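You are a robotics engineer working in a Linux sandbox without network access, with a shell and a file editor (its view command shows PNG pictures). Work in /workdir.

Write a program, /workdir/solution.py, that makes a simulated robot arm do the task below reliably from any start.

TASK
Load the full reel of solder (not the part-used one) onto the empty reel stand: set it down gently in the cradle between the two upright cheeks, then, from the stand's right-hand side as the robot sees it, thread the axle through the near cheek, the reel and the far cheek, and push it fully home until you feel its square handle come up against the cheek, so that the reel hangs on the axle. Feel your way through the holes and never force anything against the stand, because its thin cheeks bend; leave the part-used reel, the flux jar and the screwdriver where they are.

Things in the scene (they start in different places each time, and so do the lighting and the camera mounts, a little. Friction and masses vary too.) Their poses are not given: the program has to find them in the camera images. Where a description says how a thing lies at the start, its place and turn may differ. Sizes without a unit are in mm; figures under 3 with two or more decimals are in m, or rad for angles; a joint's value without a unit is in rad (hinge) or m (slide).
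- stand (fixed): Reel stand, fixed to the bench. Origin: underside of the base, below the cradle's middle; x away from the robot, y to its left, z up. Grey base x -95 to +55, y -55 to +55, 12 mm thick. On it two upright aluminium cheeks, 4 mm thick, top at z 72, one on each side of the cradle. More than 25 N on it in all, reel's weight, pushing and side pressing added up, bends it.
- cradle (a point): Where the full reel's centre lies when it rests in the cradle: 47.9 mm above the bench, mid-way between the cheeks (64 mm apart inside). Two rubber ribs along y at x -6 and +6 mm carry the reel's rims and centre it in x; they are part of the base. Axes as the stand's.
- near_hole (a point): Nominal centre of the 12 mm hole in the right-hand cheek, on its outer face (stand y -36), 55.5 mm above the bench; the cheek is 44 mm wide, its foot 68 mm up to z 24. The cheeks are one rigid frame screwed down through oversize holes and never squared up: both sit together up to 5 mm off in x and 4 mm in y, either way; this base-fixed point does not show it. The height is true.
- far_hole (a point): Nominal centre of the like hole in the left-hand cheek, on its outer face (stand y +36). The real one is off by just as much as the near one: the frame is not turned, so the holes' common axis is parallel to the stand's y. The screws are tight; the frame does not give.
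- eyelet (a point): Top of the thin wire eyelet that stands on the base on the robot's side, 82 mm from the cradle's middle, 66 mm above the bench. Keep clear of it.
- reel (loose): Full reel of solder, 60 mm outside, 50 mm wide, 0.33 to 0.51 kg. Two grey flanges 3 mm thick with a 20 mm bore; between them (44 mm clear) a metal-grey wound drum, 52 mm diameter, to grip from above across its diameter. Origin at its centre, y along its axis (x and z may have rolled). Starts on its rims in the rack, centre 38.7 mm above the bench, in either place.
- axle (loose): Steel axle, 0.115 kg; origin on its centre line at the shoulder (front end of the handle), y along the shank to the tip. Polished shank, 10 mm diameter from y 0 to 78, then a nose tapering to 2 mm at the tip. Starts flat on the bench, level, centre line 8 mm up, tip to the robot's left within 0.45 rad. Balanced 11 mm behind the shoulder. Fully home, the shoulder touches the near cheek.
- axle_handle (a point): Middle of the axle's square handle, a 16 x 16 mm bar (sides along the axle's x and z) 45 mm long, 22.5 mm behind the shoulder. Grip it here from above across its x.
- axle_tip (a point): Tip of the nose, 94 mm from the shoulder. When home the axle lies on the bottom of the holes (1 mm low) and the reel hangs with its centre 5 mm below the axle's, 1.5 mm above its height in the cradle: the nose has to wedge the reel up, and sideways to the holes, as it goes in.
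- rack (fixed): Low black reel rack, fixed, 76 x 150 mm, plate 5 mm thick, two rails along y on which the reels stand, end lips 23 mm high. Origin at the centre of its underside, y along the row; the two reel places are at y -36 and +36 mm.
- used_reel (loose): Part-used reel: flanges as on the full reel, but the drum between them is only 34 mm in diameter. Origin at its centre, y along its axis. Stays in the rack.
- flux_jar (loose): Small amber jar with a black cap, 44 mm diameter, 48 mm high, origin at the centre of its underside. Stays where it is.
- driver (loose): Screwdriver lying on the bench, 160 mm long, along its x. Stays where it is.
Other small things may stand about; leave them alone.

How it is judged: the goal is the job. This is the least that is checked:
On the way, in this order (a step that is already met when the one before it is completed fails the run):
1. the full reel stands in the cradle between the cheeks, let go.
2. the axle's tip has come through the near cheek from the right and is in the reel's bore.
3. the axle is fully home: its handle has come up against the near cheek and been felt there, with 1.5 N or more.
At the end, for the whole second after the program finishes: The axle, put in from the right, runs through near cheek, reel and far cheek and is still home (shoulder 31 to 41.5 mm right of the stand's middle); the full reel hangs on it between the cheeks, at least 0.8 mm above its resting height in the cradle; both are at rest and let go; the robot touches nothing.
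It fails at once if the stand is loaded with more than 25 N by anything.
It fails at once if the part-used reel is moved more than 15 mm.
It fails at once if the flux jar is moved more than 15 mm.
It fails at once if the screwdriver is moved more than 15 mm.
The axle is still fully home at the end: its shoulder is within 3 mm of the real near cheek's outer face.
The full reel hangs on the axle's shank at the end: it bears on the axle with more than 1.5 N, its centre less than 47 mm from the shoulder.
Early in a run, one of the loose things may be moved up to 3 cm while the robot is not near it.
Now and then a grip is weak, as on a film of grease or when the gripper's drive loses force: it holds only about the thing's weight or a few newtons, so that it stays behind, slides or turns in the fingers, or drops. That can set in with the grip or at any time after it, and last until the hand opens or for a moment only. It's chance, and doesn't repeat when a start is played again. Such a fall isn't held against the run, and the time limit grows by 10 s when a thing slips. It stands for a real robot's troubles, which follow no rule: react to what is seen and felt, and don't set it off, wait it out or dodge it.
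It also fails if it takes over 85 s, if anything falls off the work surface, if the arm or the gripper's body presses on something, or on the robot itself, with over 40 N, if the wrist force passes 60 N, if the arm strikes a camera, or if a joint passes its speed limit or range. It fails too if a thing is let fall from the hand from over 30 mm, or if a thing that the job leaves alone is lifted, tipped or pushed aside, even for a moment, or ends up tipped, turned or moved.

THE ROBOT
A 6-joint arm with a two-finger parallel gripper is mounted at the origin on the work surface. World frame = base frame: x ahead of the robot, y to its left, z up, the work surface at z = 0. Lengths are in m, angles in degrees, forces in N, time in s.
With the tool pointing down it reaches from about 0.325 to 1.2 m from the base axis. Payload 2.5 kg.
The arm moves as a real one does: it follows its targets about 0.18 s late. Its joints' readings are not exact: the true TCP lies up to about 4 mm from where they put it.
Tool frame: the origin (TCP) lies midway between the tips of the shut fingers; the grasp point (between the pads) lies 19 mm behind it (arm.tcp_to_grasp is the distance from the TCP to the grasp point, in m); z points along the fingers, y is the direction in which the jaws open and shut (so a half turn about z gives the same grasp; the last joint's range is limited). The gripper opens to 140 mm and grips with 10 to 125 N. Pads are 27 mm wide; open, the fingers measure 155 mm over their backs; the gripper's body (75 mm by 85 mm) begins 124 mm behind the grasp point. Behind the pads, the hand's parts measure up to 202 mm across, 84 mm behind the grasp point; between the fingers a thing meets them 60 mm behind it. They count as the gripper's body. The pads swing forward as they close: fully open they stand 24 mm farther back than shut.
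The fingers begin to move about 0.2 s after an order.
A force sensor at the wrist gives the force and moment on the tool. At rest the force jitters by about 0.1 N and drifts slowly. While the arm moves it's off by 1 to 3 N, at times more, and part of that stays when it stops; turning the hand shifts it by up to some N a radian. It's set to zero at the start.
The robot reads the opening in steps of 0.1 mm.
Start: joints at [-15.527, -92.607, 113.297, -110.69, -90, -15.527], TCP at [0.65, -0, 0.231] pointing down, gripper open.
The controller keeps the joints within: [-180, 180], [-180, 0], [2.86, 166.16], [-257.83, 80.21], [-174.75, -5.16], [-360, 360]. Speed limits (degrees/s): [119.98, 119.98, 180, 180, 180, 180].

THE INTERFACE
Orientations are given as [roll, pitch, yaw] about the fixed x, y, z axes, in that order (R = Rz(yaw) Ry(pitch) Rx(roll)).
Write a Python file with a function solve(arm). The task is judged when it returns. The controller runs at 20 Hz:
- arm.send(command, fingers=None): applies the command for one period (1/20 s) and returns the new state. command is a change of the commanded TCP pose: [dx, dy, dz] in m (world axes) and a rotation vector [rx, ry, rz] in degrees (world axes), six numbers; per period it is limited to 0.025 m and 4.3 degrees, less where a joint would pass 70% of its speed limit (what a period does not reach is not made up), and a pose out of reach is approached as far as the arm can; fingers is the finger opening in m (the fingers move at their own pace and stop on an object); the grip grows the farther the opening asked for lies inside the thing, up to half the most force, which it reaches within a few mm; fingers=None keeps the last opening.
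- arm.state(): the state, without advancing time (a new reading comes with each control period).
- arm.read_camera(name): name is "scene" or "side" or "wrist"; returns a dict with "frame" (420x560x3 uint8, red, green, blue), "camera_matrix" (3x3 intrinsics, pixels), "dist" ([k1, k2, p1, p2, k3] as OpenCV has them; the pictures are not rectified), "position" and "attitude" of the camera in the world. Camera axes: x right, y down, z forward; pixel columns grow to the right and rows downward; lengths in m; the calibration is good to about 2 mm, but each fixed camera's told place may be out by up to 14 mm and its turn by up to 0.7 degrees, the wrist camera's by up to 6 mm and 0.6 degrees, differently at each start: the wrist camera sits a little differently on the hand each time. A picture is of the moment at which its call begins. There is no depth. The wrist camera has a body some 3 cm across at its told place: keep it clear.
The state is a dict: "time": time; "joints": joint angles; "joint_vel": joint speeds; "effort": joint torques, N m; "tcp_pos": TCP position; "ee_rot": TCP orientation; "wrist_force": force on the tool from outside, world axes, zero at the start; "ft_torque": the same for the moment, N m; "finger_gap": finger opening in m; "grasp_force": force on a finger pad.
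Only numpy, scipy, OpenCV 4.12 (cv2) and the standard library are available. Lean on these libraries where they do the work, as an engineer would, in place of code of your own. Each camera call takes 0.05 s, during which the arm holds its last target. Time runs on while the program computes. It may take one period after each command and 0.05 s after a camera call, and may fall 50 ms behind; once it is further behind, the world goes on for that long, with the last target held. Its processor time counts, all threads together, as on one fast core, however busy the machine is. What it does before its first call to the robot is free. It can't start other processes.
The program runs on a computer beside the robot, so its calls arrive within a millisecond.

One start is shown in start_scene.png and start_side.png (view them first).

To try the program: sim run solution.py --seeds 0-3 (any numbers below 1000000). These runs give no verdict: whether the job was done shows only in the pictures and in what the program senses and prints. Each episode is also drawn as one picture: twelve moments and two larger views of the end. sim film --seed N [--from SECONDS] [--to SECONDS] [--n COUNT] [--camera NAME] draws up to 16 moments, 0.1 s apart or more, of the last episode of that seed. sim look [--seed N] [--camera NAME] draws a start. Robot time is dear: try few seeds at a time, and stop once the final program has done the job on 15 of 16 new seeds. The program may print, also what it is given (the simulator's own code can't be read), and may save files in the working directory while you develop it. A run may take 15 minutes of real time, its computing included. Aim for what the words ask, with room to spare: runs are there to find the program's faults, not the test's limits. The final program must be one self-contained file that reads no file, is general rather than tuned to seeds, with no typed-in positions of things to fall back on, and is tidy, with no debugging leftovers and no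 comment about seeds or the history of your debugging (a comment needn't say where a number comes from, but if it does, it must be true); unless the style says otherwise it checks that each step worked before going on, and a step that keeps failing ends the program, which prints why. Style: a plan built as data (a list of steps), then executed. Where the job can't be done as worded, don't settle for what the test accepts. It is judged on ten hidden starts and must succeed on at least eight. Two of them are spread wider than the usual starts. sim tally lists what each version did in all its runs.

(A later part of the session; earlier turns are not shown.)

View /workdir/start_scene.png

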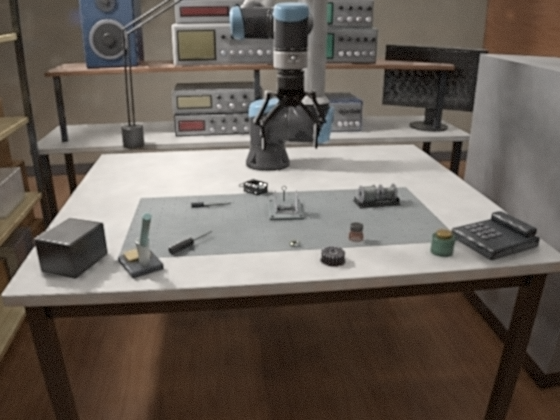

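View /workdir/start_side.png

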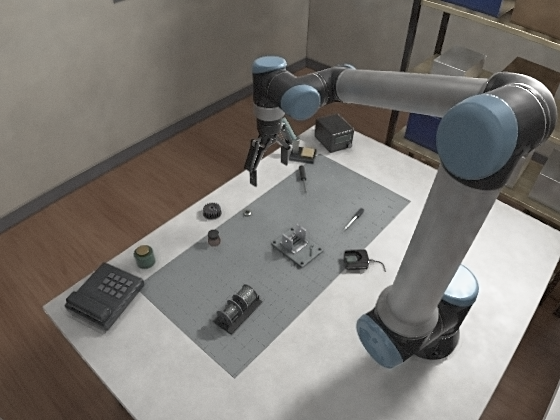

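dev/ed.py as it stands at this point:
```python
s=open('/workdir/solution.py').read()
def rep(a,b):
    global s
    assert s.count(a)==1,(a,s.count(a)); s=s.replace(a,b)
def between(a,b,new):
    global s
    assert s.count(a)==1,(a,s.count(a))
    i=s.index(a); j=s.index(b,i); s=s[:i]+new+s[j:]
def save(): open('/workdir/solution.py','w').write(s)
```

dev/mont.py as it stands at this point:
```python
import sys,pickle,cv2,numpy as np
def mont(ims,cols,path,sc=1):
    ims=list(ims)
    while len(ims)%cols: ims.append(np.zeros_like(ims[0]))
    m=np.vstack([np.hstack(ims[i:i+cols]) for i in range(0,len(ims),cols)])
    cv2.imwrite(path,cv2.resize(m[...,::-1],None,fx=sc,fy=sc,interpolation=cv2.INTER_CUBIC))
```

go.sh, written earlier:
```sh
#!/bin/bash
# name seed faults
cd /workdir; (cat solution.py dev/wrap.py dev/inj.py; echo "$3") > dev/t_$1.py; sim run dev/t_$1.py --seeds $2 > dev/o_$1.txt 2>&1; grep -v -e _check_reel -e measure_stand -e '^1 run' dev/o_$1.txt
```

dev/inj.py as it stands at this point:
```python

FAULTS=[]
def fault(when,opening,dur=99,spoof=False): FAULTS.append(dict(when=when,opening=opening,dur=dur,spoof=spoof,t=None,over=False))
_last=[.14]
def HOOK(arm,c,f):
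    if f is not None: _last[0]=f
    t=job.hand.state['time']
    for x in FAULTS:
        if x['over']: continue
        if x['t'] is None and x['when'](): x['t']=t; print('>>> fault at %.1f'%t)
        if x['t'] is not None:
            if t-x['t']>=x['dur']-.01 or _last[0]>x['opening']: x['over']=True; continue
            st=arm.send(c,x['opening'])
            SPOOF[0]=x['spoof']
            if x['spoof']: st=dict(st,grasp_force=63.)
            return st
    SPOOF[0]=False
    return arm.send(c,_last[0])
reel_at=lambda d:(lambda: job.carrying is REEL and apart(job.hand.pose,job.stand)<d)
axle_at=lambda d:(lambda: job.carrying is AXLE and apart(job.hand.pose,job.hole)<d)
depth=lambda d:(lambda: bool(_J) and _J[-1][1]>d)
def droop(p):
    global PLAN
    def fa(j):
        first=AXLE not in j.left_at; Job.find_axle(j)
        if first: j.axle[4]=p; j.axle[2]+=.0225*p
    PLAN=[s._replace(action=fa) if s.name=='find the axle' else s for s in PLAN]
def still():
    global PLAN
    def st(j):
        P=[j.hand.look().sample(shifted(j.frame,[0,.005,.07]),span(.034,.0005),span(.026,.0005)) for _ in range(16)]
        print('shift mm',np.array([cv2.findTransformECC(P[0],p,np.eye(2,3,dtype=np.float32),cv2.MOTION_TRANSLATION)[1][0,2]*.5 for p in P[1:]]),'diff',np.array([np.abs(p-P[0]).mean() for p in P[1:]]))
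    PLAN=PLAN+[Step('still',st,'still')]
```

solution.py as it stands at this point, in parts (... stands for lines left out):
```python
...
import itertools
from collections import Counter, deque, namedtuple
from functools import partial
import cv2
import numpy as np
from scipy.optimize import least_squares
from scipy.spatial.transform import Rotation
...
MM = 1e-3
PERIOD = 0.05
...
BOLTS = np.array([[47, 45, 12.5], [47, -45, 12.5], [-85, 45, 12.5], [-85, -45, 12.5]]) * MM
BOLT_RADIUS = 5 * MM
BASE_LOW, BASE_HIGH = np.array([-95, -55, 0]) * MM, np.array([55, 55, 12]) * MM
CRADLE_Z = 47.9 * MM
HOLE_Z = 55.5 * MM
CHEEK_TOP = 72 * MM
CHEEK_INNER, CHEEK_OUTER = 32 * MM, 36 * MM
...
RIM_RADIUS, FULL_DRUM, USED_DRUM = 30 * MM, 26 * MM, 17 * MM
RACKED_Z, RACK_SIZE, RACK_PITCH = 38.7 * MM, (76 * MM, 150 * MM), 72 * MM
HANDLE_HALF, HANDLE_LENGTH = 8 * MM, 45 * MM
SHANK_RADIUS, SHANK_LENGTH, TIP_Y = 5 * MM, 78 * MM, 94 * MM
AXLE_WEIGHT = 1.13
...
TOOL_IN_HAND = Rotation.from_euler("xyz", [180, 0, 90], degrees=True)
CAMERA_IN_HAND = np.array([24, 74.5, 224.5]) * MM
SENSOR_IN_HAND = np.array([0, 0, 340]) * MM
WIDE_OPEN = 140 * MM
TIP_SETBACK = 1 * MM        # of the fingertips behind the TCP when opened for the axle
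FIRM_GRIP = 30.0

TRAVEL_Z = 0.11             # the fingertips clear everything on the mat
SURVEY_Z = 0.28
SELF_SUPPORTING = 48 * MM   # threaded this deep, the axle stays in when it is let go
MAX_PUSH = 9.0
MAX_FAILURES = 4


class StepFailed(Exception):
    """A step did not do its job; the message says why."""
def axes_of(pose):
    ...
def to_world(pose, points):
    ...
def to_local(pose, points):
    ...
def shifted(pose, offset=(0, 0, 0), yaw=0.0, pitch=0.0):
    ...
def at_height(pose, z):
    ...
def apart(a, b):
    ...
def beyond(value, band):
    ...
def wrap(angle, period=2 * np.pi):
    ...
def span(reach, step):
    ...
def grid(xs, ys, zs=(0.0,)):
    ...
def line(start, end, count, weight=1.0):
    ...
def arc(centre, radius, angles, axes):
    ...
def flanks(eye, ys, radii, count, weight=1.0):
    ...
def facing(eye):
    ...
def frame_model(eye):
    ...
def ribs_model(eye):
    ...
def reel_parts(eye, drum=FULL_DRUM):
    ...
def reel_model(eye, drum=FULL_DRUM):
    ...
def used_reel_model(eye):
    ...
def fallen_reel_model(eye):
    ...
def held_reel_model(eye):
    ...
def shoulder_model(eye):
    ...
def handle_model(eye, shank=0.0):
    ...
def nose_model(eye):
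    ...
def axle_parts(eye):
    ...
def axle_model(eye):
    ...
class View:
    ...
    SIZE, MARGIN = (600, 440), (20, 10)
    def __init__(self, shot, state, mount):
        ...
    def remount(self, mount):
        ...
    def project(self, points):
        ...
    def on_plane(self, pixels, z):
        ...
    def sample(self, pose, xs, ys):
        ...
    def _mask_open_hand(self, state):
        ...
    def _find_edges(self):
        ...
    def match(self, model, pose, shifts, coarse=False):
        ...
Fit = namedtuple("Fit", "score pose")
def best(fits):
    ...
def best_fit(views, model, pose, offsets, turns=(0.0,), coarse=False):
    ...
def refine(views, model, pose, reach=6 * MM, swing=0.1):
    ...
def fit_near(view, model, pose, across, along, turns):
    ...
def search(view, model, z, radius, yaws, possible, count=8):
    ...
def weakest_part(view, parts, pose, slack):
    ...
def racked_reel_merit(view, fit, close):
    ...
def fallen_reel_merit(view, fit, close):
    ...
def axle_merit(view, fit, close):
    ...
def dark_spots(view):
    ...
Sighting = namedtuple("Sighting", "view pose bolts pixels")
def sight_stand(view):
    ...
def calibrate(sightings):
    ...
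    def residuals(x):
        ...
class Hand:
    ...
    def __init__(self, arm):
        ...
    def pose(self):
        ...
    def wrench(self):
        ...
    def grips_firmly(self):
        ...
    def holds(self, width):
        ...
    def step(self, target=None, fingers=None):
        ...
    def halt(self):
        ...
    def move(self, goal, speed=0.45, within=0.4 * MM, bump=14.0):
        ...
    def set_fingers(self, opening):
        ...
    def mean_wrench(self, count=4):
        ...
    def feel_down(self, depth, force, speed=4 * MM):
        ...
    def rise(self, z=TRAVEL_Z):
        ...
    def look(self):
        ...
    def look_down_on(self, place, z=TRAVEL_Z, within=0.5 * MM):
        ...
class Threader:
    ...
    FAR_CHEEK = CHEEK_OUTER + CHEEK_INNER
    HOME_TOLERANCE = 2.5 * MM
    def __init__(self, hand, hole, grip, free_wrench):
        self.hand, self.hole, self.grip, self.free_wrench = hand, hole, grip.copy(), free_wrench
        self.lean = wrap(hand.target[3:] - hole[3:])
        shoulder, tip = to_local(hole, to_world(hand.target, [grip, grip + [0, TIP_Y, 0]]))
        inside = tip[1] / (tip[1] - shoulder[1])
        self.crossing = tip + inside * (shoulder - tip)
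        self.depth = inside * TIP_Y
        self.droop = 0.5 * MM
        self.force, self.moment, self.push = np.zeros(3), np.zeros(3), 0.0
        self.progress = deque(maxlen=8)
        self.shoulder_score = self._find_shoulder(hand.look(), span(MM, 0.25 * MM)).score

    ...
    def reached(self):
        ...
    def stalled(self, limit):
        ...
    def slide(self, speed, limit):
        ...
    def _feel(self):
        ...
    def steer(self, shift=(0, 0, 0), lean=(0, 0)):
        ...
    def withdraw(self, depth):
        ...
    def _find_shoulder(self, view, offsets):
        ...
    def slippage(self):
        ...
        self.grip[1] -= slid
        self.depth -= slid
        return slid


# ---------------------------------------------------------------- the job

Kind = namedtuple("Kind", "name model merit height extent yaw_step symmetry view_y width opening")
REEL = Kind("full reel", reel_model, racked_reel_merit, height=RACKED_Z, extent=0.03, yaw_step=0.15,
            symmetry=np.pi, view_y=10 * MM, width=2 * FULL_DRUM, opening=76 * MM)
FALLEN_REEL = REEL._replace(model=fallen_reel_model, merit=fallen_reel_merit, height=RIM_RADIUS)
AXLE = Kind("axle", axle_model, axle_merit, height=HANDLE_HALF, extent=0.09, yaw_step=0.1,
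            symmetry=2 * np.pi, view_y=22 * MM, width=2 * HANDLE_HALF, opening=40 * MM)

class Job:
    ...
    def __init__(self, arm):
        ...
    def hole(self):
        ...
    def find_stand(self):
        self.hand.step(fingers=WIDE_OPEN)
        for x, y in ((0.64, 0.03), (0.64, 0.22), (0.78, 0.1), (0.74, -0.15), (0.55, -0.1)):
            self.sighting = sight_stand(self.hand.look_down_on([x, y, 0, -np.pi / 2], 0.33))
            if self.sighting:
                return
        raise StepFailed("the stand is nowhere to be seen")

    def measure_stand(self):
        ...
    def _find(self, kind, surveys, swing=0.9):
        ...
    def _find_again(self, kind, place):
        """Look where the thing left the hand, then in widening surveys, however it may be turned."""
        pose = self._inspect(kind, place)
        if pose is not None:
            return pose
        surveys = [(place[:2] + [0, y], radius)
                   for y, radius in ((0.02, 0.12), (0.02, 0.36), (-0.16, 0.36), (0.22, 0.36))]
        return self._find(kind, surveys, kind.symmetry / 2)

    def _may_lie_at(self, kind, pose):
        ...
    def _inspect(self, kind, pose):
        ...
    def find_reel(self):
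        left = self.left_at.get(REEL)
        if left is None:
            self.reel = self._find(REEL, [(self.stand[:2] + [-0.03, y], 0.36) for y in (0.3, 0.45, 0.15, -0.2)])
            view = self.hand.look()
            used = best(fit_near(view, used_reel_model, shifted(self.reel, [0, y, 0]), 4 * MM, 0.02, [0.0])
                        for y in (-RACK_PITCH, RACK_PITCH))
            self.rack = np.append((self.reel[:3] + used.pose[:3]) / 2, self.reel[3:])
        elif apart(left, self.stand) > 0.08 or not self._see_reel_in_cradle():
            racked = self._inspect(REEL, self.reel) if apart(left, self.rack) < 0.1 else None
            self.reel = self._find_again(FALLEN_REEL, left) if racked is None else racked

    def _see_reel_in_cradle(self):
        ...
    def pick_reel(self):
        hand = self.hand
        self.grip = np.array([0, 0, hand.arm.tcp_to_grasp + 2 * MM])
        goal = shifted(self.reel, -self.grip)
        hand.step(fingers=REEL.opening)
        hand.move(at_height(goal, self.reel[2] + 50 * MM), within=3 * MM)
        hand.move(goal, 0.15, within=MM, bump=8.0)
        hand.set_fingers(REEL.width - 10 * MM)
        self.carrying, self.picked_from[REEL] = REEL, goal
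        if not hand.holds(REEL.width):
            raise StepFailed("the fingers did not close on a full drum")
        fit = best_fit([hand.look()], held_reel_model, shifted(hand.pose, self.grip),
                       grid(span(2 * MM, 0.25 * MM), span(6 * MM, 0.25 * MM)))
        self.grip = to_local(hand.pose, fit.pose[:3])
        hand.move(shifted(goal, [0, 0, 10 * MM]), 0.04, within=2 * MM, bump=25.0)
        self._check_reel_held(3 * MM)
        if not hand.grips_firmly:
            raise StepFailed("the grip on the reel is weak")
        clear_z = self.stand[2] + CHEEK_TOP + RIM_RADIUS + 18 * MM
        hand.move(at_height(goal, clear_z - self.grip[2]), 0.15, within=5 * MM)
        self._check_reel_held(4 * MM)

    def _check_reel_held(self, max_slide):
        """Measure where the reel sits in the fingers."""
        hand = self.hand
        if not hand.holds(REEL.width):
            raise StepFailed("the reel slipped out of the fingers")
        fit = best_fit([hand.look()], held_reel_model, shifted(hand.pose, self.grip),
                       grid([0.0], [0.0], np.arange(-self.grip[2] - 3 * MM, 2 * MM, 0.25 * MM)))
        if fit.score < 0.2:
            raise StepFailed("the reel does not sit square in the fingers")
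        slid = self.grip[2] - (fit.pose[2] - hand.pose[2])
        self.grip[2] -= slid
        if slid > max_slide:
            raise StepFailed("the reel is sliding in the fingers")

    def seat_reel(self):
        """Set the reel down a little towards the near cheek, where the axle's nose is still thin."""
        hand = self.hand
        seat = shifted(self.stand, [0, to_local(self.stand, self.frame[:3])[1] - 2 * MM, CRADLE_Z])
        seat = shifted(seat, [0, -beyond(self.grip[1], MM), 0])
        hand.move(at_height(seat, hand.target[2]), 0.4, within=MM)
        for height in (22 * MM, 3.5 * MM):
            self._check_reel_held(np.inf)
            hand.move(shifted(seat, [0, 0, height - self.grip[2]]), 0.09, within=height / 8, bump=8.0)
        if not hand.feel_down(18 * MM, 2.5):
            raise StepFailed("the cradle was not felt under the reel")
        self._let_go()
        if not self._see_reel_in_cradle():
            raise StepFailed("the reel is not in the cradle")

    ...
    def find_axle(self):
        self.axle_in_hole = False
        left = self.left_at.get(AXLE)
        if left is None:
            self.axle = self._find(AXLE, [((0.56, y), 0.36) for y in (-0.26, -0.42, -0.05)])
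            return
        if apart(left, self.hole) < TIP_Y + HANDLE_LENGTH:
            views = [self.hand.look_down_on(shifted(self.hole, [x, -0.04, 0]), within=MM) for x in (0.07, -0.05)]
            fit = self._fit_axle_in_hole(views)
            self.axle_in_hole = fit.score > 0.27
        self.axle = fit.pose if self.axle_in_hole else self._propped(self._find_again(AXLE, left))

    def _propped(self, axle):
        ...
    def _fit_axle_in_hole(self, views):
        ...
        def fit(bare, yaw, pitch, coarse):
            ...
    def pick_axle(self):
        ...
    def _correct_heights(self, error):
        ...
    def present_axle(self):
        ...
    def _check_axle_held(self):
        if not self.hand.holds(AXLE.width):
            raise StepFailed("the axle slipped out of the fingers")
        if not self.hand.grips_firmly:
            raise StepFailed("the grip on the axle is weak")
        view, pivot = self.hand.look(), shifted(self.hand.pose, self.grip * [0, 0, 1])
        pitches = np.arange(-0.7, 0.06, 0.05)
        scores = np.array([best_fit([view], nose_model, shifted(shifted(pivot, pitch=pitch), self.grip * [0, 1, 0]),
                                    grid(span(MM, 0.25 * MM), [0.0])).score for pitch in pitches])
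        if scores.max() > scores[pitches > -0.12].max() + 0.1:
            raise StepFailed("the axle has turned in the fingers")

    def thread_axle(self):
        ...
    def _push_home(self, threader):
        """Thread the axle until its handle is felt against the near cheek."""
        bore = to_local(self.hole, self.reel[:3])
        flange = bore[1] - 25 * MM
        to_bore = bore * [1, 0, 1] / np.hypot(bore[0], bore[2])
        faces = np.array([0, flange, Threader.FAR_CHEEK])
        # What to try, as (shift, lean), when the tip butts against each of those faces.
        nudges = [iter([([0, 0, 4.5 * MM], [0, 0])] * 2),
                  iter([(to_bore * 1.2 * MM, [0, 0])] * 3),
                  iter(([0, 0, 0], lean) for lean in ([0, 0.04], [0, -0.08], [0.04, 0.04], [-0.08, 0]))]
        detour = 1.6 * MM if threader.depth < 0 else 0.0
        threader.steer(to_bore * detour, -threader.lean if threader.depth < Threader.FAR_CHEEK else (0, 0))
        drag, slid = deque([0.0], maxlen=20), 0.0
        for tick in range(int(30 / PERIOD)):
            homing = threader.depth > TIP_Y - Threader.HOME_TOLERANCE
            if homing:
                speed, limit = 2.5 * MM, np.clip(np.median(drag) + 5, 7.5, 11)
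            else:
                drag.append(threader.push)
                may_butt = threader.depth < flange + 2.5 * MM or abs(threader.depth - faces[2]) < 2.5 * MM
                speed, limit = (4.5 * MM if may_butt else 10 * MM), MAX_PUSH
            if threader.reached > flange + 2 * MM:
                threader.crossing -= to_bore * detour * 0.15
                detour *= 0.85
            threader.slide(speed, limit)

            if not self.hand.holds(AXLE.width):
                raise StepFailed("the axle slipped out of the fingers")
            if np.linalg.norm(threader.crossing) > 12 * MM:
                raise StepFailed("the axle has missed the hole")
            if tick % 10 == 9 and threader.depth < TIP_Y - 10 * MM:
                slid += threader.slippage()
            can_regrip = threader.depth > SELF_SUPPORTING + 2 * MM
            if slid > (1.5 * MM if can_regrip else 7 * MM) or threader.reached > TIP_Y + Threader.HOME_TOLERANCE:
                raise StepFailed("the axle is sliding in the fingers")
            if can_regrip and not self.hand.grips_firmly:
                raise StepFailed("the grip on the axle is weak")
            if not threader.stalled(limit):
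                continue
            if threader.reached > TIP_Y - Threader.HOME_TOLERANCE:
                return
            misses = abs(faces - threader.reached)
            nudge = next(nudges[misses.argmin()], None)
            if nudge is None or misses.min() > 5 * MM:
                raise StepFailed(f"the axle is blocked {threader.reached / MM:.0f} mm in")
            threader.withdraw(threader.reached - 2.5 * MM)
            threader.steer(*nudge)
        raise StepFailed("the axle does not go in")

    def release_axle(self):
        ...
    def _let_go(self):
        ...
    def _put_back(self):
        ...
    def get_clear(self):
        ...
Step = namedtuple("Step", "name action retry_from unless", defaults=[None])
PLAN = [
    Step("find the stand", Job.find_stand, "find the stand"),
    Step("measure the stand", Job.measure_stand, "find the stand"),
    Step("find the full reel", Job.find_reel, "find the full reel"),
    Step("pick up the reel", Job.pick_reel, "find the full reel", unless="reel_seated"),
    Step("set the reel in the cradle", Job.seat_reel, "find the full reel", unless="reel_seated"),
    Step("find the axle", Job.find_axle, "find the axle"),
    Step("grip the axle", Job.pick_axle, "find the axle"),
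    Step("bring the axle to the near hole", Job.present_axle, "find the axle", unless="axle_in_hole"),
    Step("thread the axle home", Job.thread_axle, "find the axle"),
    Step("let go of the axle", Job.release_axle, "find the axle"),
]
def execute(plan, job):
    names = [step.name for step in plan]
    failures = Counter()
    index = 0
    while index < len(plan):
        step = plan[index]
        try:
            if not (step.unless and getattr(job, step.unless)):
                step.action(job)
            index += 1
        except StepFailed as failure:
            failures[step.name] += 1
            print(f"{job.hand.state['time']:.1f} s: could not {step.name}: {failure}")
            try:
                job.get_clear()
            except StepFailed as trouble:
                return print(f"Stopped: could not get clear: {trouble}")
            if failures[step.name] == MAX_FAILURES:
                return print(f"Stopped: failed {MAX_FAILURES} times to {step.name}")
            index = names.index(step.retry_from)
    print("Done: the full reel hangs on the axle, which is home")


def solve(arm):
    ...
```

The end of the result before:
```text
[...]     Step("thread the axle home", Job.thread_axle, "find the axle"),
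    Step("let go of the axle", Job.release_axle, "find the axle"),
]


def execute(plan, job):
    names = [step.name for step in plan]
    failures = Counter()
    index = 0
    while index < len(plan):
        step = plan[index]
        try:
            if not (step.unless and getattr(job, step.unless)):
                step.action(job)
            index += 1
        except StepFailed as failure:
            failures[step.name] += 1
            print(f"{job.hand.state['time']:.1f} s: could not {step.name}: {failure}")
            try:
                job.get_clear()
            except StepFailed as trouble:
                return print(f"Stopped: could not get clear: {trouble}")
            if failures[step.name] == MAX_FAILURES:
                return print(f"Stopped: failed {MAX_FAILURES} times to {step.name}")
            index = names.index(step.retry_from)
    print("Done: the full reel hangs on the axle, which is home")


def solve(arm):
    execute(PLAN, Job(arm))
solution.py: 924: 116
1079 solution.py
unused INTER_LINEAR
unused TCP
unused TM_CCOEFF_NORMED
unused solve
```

```bash
cd /workdir/dev; python3 - <<'E'
from ed import *
rep('''                may_butt = threader.depth < flange + 2.5 * MM or abs(threader.depth - faces[2]) < 2.5 * MM
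                speed, limit = (4.5 * MM if may_butt else 10 * MM), MAX_PUSH
''','''                nothing_ahead = (flange + 2.5 * MM < threader.depth < TIP_Y - 6 * MM
                                 and abs(threader.depth - Threader.FAR_CHEEK) > 2.5 * MM)
                speed, limit = (10 * MM if nothing_ahead else 4.5 * MM), MAX_PUSH
''')
rep("self._check_reel_held(3 * MM)","self._check_reel_held(max_slide=5 * MM)")
rep("self._check_reel_held(4 * MM)","self._check_reel_held(max_slide=5 * MM)")
rep("self._check_reel_held(np.inf)","self._check_reel_held()")
rep("(self, max_slide):","(self, max_slide=np.inf):")
between("        scores = np.array([best_fit([view], nose_model","            raise StepFailed(\"the axle has turned",'''        poses = [shifted(shifted(pivot, pitch=pitch), self.grip * [0, 1, 0]) for pitch in pitches]
        sideways = grid(span(MM, 0.25 * MM), [0.0])
        scores = np.array([best_fit([view], nose_model, pose, sideways).score for pose in poses])
        if scores[pitches < -0.23].max() > scores[pitches > -0.08].max() + 0.1:
''')
rep("for x, y in ((0.64, 0.03), (0.64, 0.22), (0.78, 0.1), (0.74, -0.15), (0.55, -0.1)):","for x, y in MIDDLE_SWEEP:")
rep("[((0.56, y), 0.36) for y in (-0.26, -0.42, -0.05)]","[(spot, FULL_VIEW) for spot in RIGHT_SWEEP]")
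rep("            self.reel = self._find(REEL, [(self.stand[:2] + [-0.03, y], 0.36) for y in (0.3, 0.45, 0.15, -0.2)])\n","            surveys = [(self.stand[:2] + [-0.03, y], FULL_VIEW) for y in (0.3, 0.45, 0.15, -0.2)]\n            self.reel = self._find(REEL, surveys)\n")
rep("(0.02, 0.36), (-0.16, 0.36), (0.22, 0.36)","(0.02, FULL_VIEW), (-0.16, FULL_VIEW), (0.22, FULL_VIEW)")
between("TRAVEL_Z = 0.11","SELF_SUPPORTING =",'''# Viewpoints from which the camera searches the bench, and the radius that one picture covers.
MIDDLE_SWEEP = ((0.64, 0.03), (0.64, 0.22), (0.55, -0.1), (0.78, 0.1), (0.74, -0.15))
RIGHT_SWEEP = ((0.56, -0.26), (0.56, -0.42), (0.56, -0.05))
SURVEY_Z, FULL_VIEW = 0.28, 0.36

TRAVEL_Z = 0.11             # the fingertips clear the stand and the reels
''')
rep("        self.droop = 0.5 * MM\n","        self.droop = 0.5 * MM       # the rise of the crossing point already allowed for\n")
rep("        detour = 1.6 * MM if","        # The bore lies below and beside the hole, so the tip leans that way until it is inside.\n        detour = 1.6 * MM if")
rep('Kind = namedtuple(','# How a loose thing is found and gripped: height is that of its origin above the bench, extent the\n# distance within which two fits are the same thing, and view_y where on its axis to look from.\nKind = namedtuple(')
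rep('''                return print(f"Stopped: could not get clear: {trouble}")''','''                print(f"Stopped: could not get clear: {trouble}")\n                return''')
rep('''                return print(f"Stopped: failed {MAX_FAILURES} times to {step.name}")''','''                print(f"Stopped: failed {MAX_FAILURES} times to {step.name}: {failure}")\n                return''')
save()
s=open('inj.py').read().replace("if first: j.axle[4]=p; j.axle[2]+=.0225*p","if first:\n            if p>.15: j.picked_from[AXLE]=shifted(j.axle,[0,-.0225,-.005]); j.axle[2]+=.005\n            j.axle[4]=p; j.axle[2]+=.0225*p");open('inj.py','w').write(s)
E
./go.sh c 19 "droop(.32)"| grep -v 'close=0'
```

```text
seed 19: ran (59.23 s, 1.57 s of it while the program computed)
  peaks (forces smoothed over 0.04 s; joint_speed as a share of its limit): {'wrist_N': 23.56, 'joint_speed': 0.49}
  printed:
       [9.1] verify full reel close=1 0.61 part 0.49 merit 0.51 [520.53 378.84 240.  ]
       [9.1] _inspect [520.53 378.84  39.77 240.  ]
       [19.9] _see_reel_in_cradle True [-0.5 -0.5 47.9]
       [23.9] verify axle close=1 0.38 part 0.38 merit 0.23 [ 631.87 -258.18  335.  ]
       [23.9] _inspect [ 631.87 -258.18    9.07  335.  ]
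       [26.6] pick_axle [ 0.   24.84  6.12]
    27.4 s: could not bring the axle to the near hole: the axle has turned in the fingers
       [33.2] verify axle close=1 0.37 part 0.42 merit 0.26 [ 631.45 -259.31  355.02]
       [33.2] _inspect [ 631.45 -259.31    9.07  355.02]
       [35.9] pick_axle [-0.   24.    6.18]
       [55.8] _push_home reached 95.2 cross [-0.33  0.   -0.82] lean [ 0.18 -0.1 ] push 9.0 maxF [1.64 9.15 1.54] maxM [0.26 0.13 0.1 ]
    Done: the full reel hangs on the axle, which is home
    dev/data/s_20902633.pkl
seed 19 drawn, picture: /workdir/pics/film_33_19.png
```

```bash
cd /workdir; sim run solution.py --seeds 100-107
```

```text
seed 100: ran (51.15 s, 1.85 s of it while the program computed)
  peaks (forces smoothed over 0.04 s; joint_speed as a share of its limit): {'wrist_N': 10.93, 'joint_speed': 0.49}
  printed:
    Done: the full reel hangs on the axle, which is home
seed 101: ran (50.43 s, 1.52 s of it while the program computed)
  peaks (forces smoothed over 0.04 s; joint_speed as a share of its limit): {'wrist_N': 11.98, 'joint_speed': 0.5}
  printed:
    Done: the full reel hangs on the axle, which is home
seed 102: ran (51.63 s, 1.52 s of it while the program computed)
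  peaks (forces smoothed over 0.04 s; joint_speed as a share of its limit): {'wrist_N': 15.82, 'joint_speed': 0.5}
  printed:
    Done: the full reel hangs on the axle, which is home
seed 103: ran (50.93 s, 1.58 s of it while the program computed)
  peaks (forces smoothed over 0.04 s; joint_speed as a share of its limit): {'wrist_N': 12.44, 'joint_speed': 0.49}
  printed:
    Done: the full reel hangs on the axle, which is home
seed 104: ran (53.27 s, 1.32 s of it while the program computed)
  peaks (forces smoothed over 0.04 s; joint_speed as a share of its limit): {'wrist_N': 13.63, 'joint_speed': 0.5}
  printed:
    Done: the full reel hangs on the axle, which is home
seed 105: ran (51.76 s, 1.61 s of it while the program computed)
  peaks (forces smoothed over 0.04 s; joint_speed as a share of its limit): {'wrist_N': 11.06, 'joint_speed': 0.49}
  printed:
    Done: the full reel hangs on the axle, which is home
seed 106: ran (52.42 s, 1.42 s of it while the program computed)
  peaks (forces smoothed over 0.04 s; joint_speed as a share of its limit): {'wrist_N': 9.49, 'joint_speed': 0.48}
  printed:
    Done: the full reel hangs on the axle, which is home
seed 107: ran (51.83 s, 1.48 s of it while the program computed)
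  peaks (forces smoothed over 0.04 s; joint_speed as a share of its limit): {'wrist_N': 10.65, 'joint_speed': 0.5}
  printed:
    Done: the full reel hangs on the axle, which is home
seed 100 drawn, picture: /workdir/pics/film_41_100.png
seed 101 drawn, picture: /workdir/pics/film_41_101.png
seed 102 drawn, picture: /workdir/pics/film_41_102.png
seed 103 drawn, picture: /workdir/pics/film_41_103.png
seed 104 drawn, picture: /workdir/pics/film_41_104.png
seed 105 drawn, picture: /workdir/pics/film_41_105.png
seed 106 drawn, picture: /workdir/pics/film_41_106.png
seed 107 drawn, picture: /workdir/pics/film_41_107.png
8 run
```

```bash
cd /workdir; sim run solution.py --seeds 108-115 | grep -v drawn; cd dev; cat > ends.py <<'E'
import glob,cv2,sys,numpy as np,os
from mont import mont
W=[];S=[]
for n in range(int(sys.argv[1]),int(sys.argv[2])+1):
    im=cv2.imread(max(glob.glob('/workdir/pics/film_*_%d.png'%n),key=os.path.getmtime))[...,::-1]
    w=cv2.resize(im[675:915,150:430],None,fx=1.6,fy=1.6,interpolation=cv2.INTER_CUBIC); cv2.putText(w,str(n),(5,25),0,.8,(255,255,0),2); W.append(w)
    S.append(cv2.resize(im[830:1070,740:1020],None,fx=1.6,fy=1.6,interpolation=cv2.INTER_CUBIC))
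mont(W,4,'endw.png');mont(S,4,'ends.png')
E
python3 ends.py 100 115
```

View /workdir/dev/endw.png

View /workdir/dev/ends.png

```text
seed 108: ran (50.89 s, 1.44 s of it while the program computed)
  peaks (forces smoothed over 0.04 s; joint_speed as a share of its limit): {'wrist_N': 11.55, 'joint_speed': 0.51}
  printed:
    Done: the full reel hangs on the axle, which is home
seed 109: ran (56.01 s, 1.51 s of it while the program computed)
  peaks (forces smoothed over 0.04 s; joint_speed as a share of its limit): {'wrist_N': 10.27, 'joint_speed': 0.49}
  printed:
    28.9 s: could not bring the axle to the near hole: the axle slipped out of the fingers
    Done: the full reel hangs on the axle, which is home
seed 110: ran (50.84 s, 1.49 s of it while the program computed)
  peaks (forces smoothed over 0.04 s; joint_speed as a share of its limit): {'wrist_N': 14.48, 'joint_speed': 0.5}
  printed:
    Done: the full reel hangs on the axle, which is home
seed 111: ran (51.25 s, 1.55 s of it while the program computed)
  peaks (forces smoothed over 0.04 s; joint_speed as a share of its limit): {'wrist_N': 12.98, 'joint_speed': 0.51}
  printed:
    Done: the full reel hangs on the axle, which is home
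seed 112: ran (50.28 s, 1.88 s of it while the program computed)
  peaks (forces smoothed over 0.04 s; joint_speed as a share of its limit): {'wrist_N': 14.69, 'joint_speed': 0.5}
  printed:
    Done: the full reel hangs on the axle, which is home
seed 113: ran (51.03 s, 1.38 s of it while the program computed)
  peaks (forces smoothed over 0.04 s; joint_speed as a share of its limit): {'wrist_N': 12.13, 'joint_speed': 0.49}
  printed:
    Done: the full reel hangs on the axle, which is home
seed 114: ran (50.7 s, 1.65 s of it while the program computed)
  peaks (forces smoothed over 0.04 s; joint_speed as a share of its limit): {'wrist_N': 10.69, 'joint_speed': 0.49}
  printed:
    Done: the full reel hangs on the axle, which is home
seed 115: ran (51.45 s, 1.55 s of it while the program computed)
  peaks (forces smoothed over 0.04 s; joint_speed as a share of its limit): {'wrist_N': 11.3, 'joint_speed': 0.5}
  printed:
    Done: the full reel hangs on the axle, which is home
8 run
```

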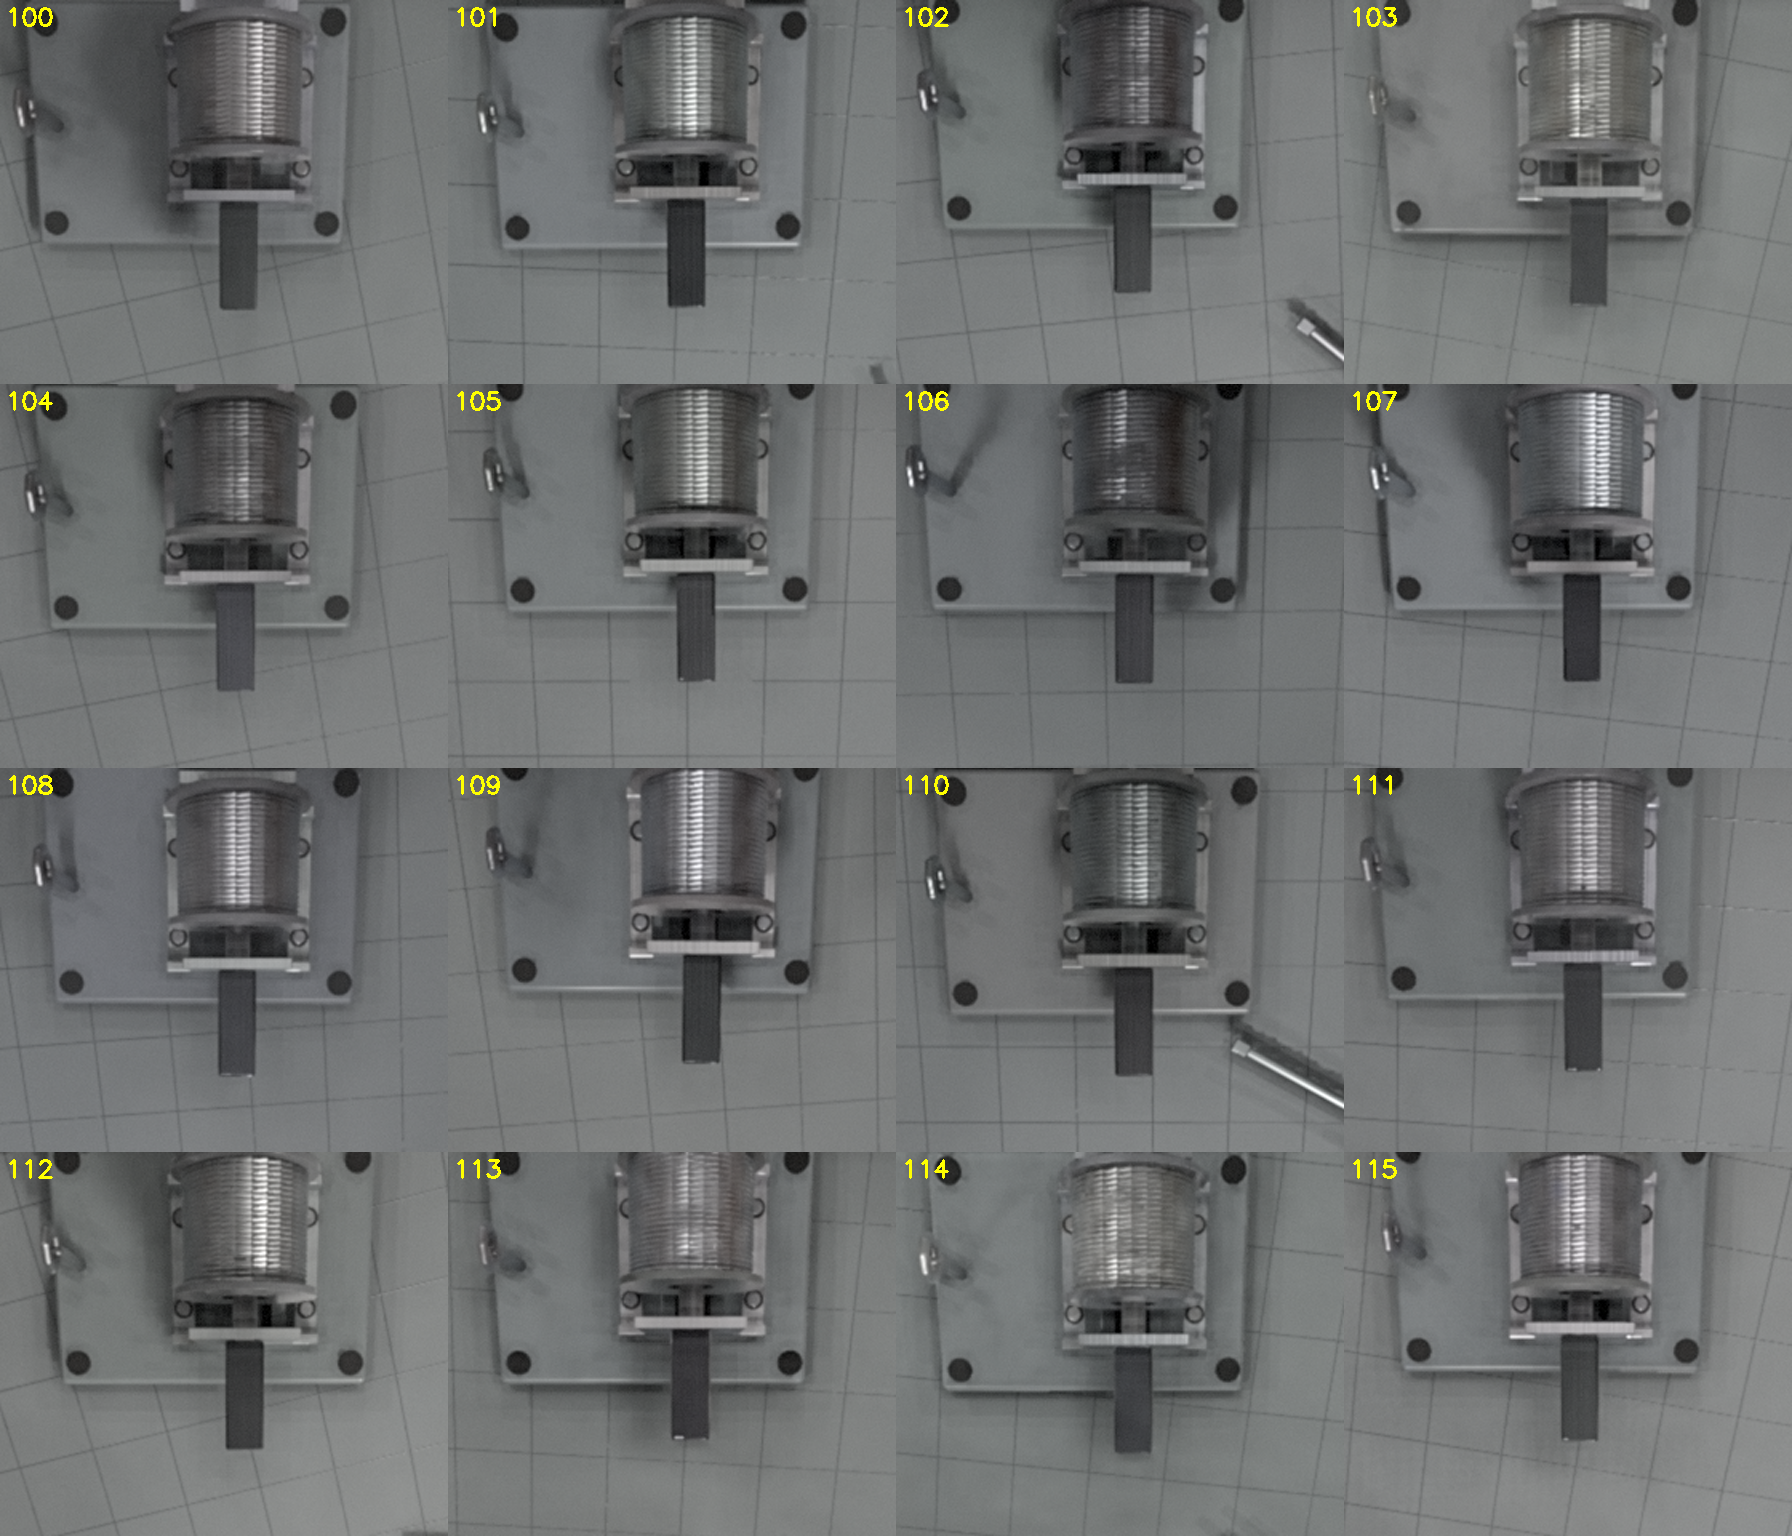

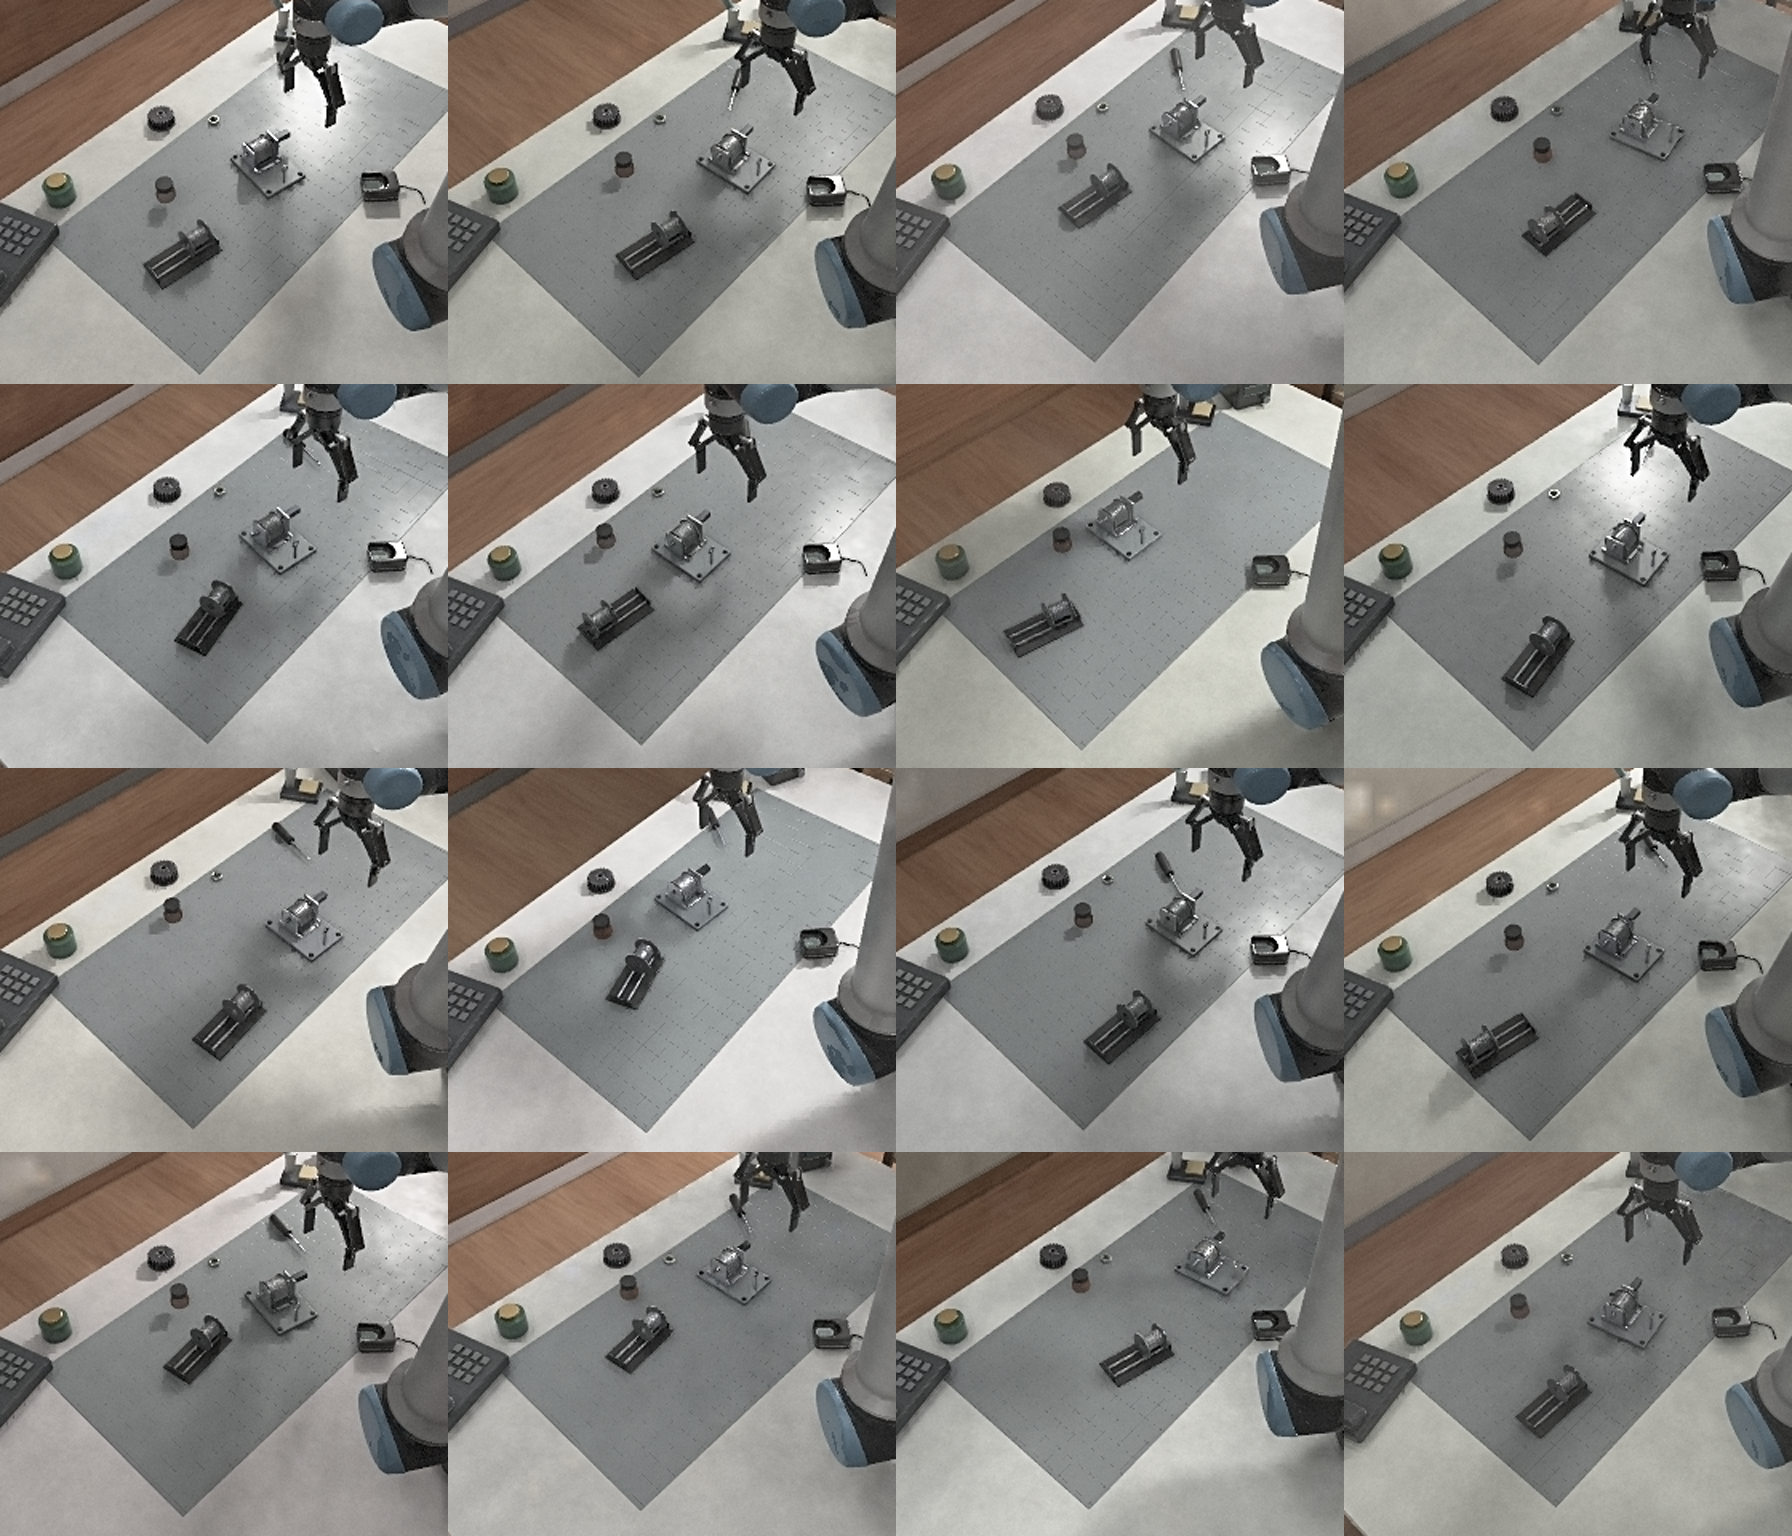

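```bash
cd /workdir; sim tally | tail -30; grep -n -i -E "seed|debug|pickle|open\(|print\(" solution.py
```

```text
versions 1-10: 22 runs
version 11, dev/t_c.py: 1 runs, on seeds 13; peak wrist force 14 N, highest fall 33 mm, largest shift of a thing to be left alone 0 mm
version 12, dev/t_a.py: 1 runs, on seeds 9; peak wrist force 10 N, highest fall 60 mm, largest shift of a thing to be left alone 0 mm
version 13, dev/t_b.py: 1 runs, on seeds 14; peak wrist force 11 N, highest fall 6 mm, largest shift of a thing to be left alone 0 mm
version 14, dev/t_a.py: 1 runs, on seeds 9; peak wrist force 11 N, highest fall 60 mm, largest shift of a thing to be left alone 0 mm
version 15, dev/t_b.py: 1 runs, on seeds 14; peak wrist force 11 N, highest fall 6 mm, largest shift of a thing to be left alone 0 mm
version 16, dev/t_a.py: 1 runs, on seeds 9; peak wrist force 15 N, highest fall 60 mm, largest shift of a thing to be left alone 0 mm
version 17, dev/t_b.py: 1 runs, on seeds 15; peak wrist force 10 N, highest fall 0 mm, largest shift of a thing to be left alone 0 mm
version 18, dev/t_a.py: 1 runs, on seeds 16; peak wrist force 10 N, highest fall 21 mm, largest shift of a thing to be left alone 0 mm
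version 19, dev/t_b.py: 1 runs, on seeds 17; peak wrist force 15 N, highest fall 0 mm, largest shift of a thing to be left alone 0 mm
version 20, dev/t_c.py: 1 runs, on seeds 18; peak wrist force 10 N, highest fall 0 mm, largest shift of a thing to be left alone 0 mm
version 21, dev/t_c.py: 1 runs, on seeds 19; peak wrist force 24 N, highest fall 0 mm, largest shift of a thing to be left alone 0 mm
version 22, solution.py as it stands: 16 runs, on seeds 100-115; peak wrist force 16 N, highest fall 0 mm, largest shift of a thing to be left alone 0 mm
1040:                    print(f"Leaving the {self.carrying.name} where it has come to rest: {trouble}")
1077:            print(f"{job.hand.state['time']:.1f} s: could not {step.name}: {failure}")
1081:                print(f"Stopped: could not get clear: {trouble}")
1084:                print(f"Stopped: failed {MAX_FAILURES} times to {step.name}: {failure}")
1087:    print("Done: the full reel hangs on the axle, which is home")
```

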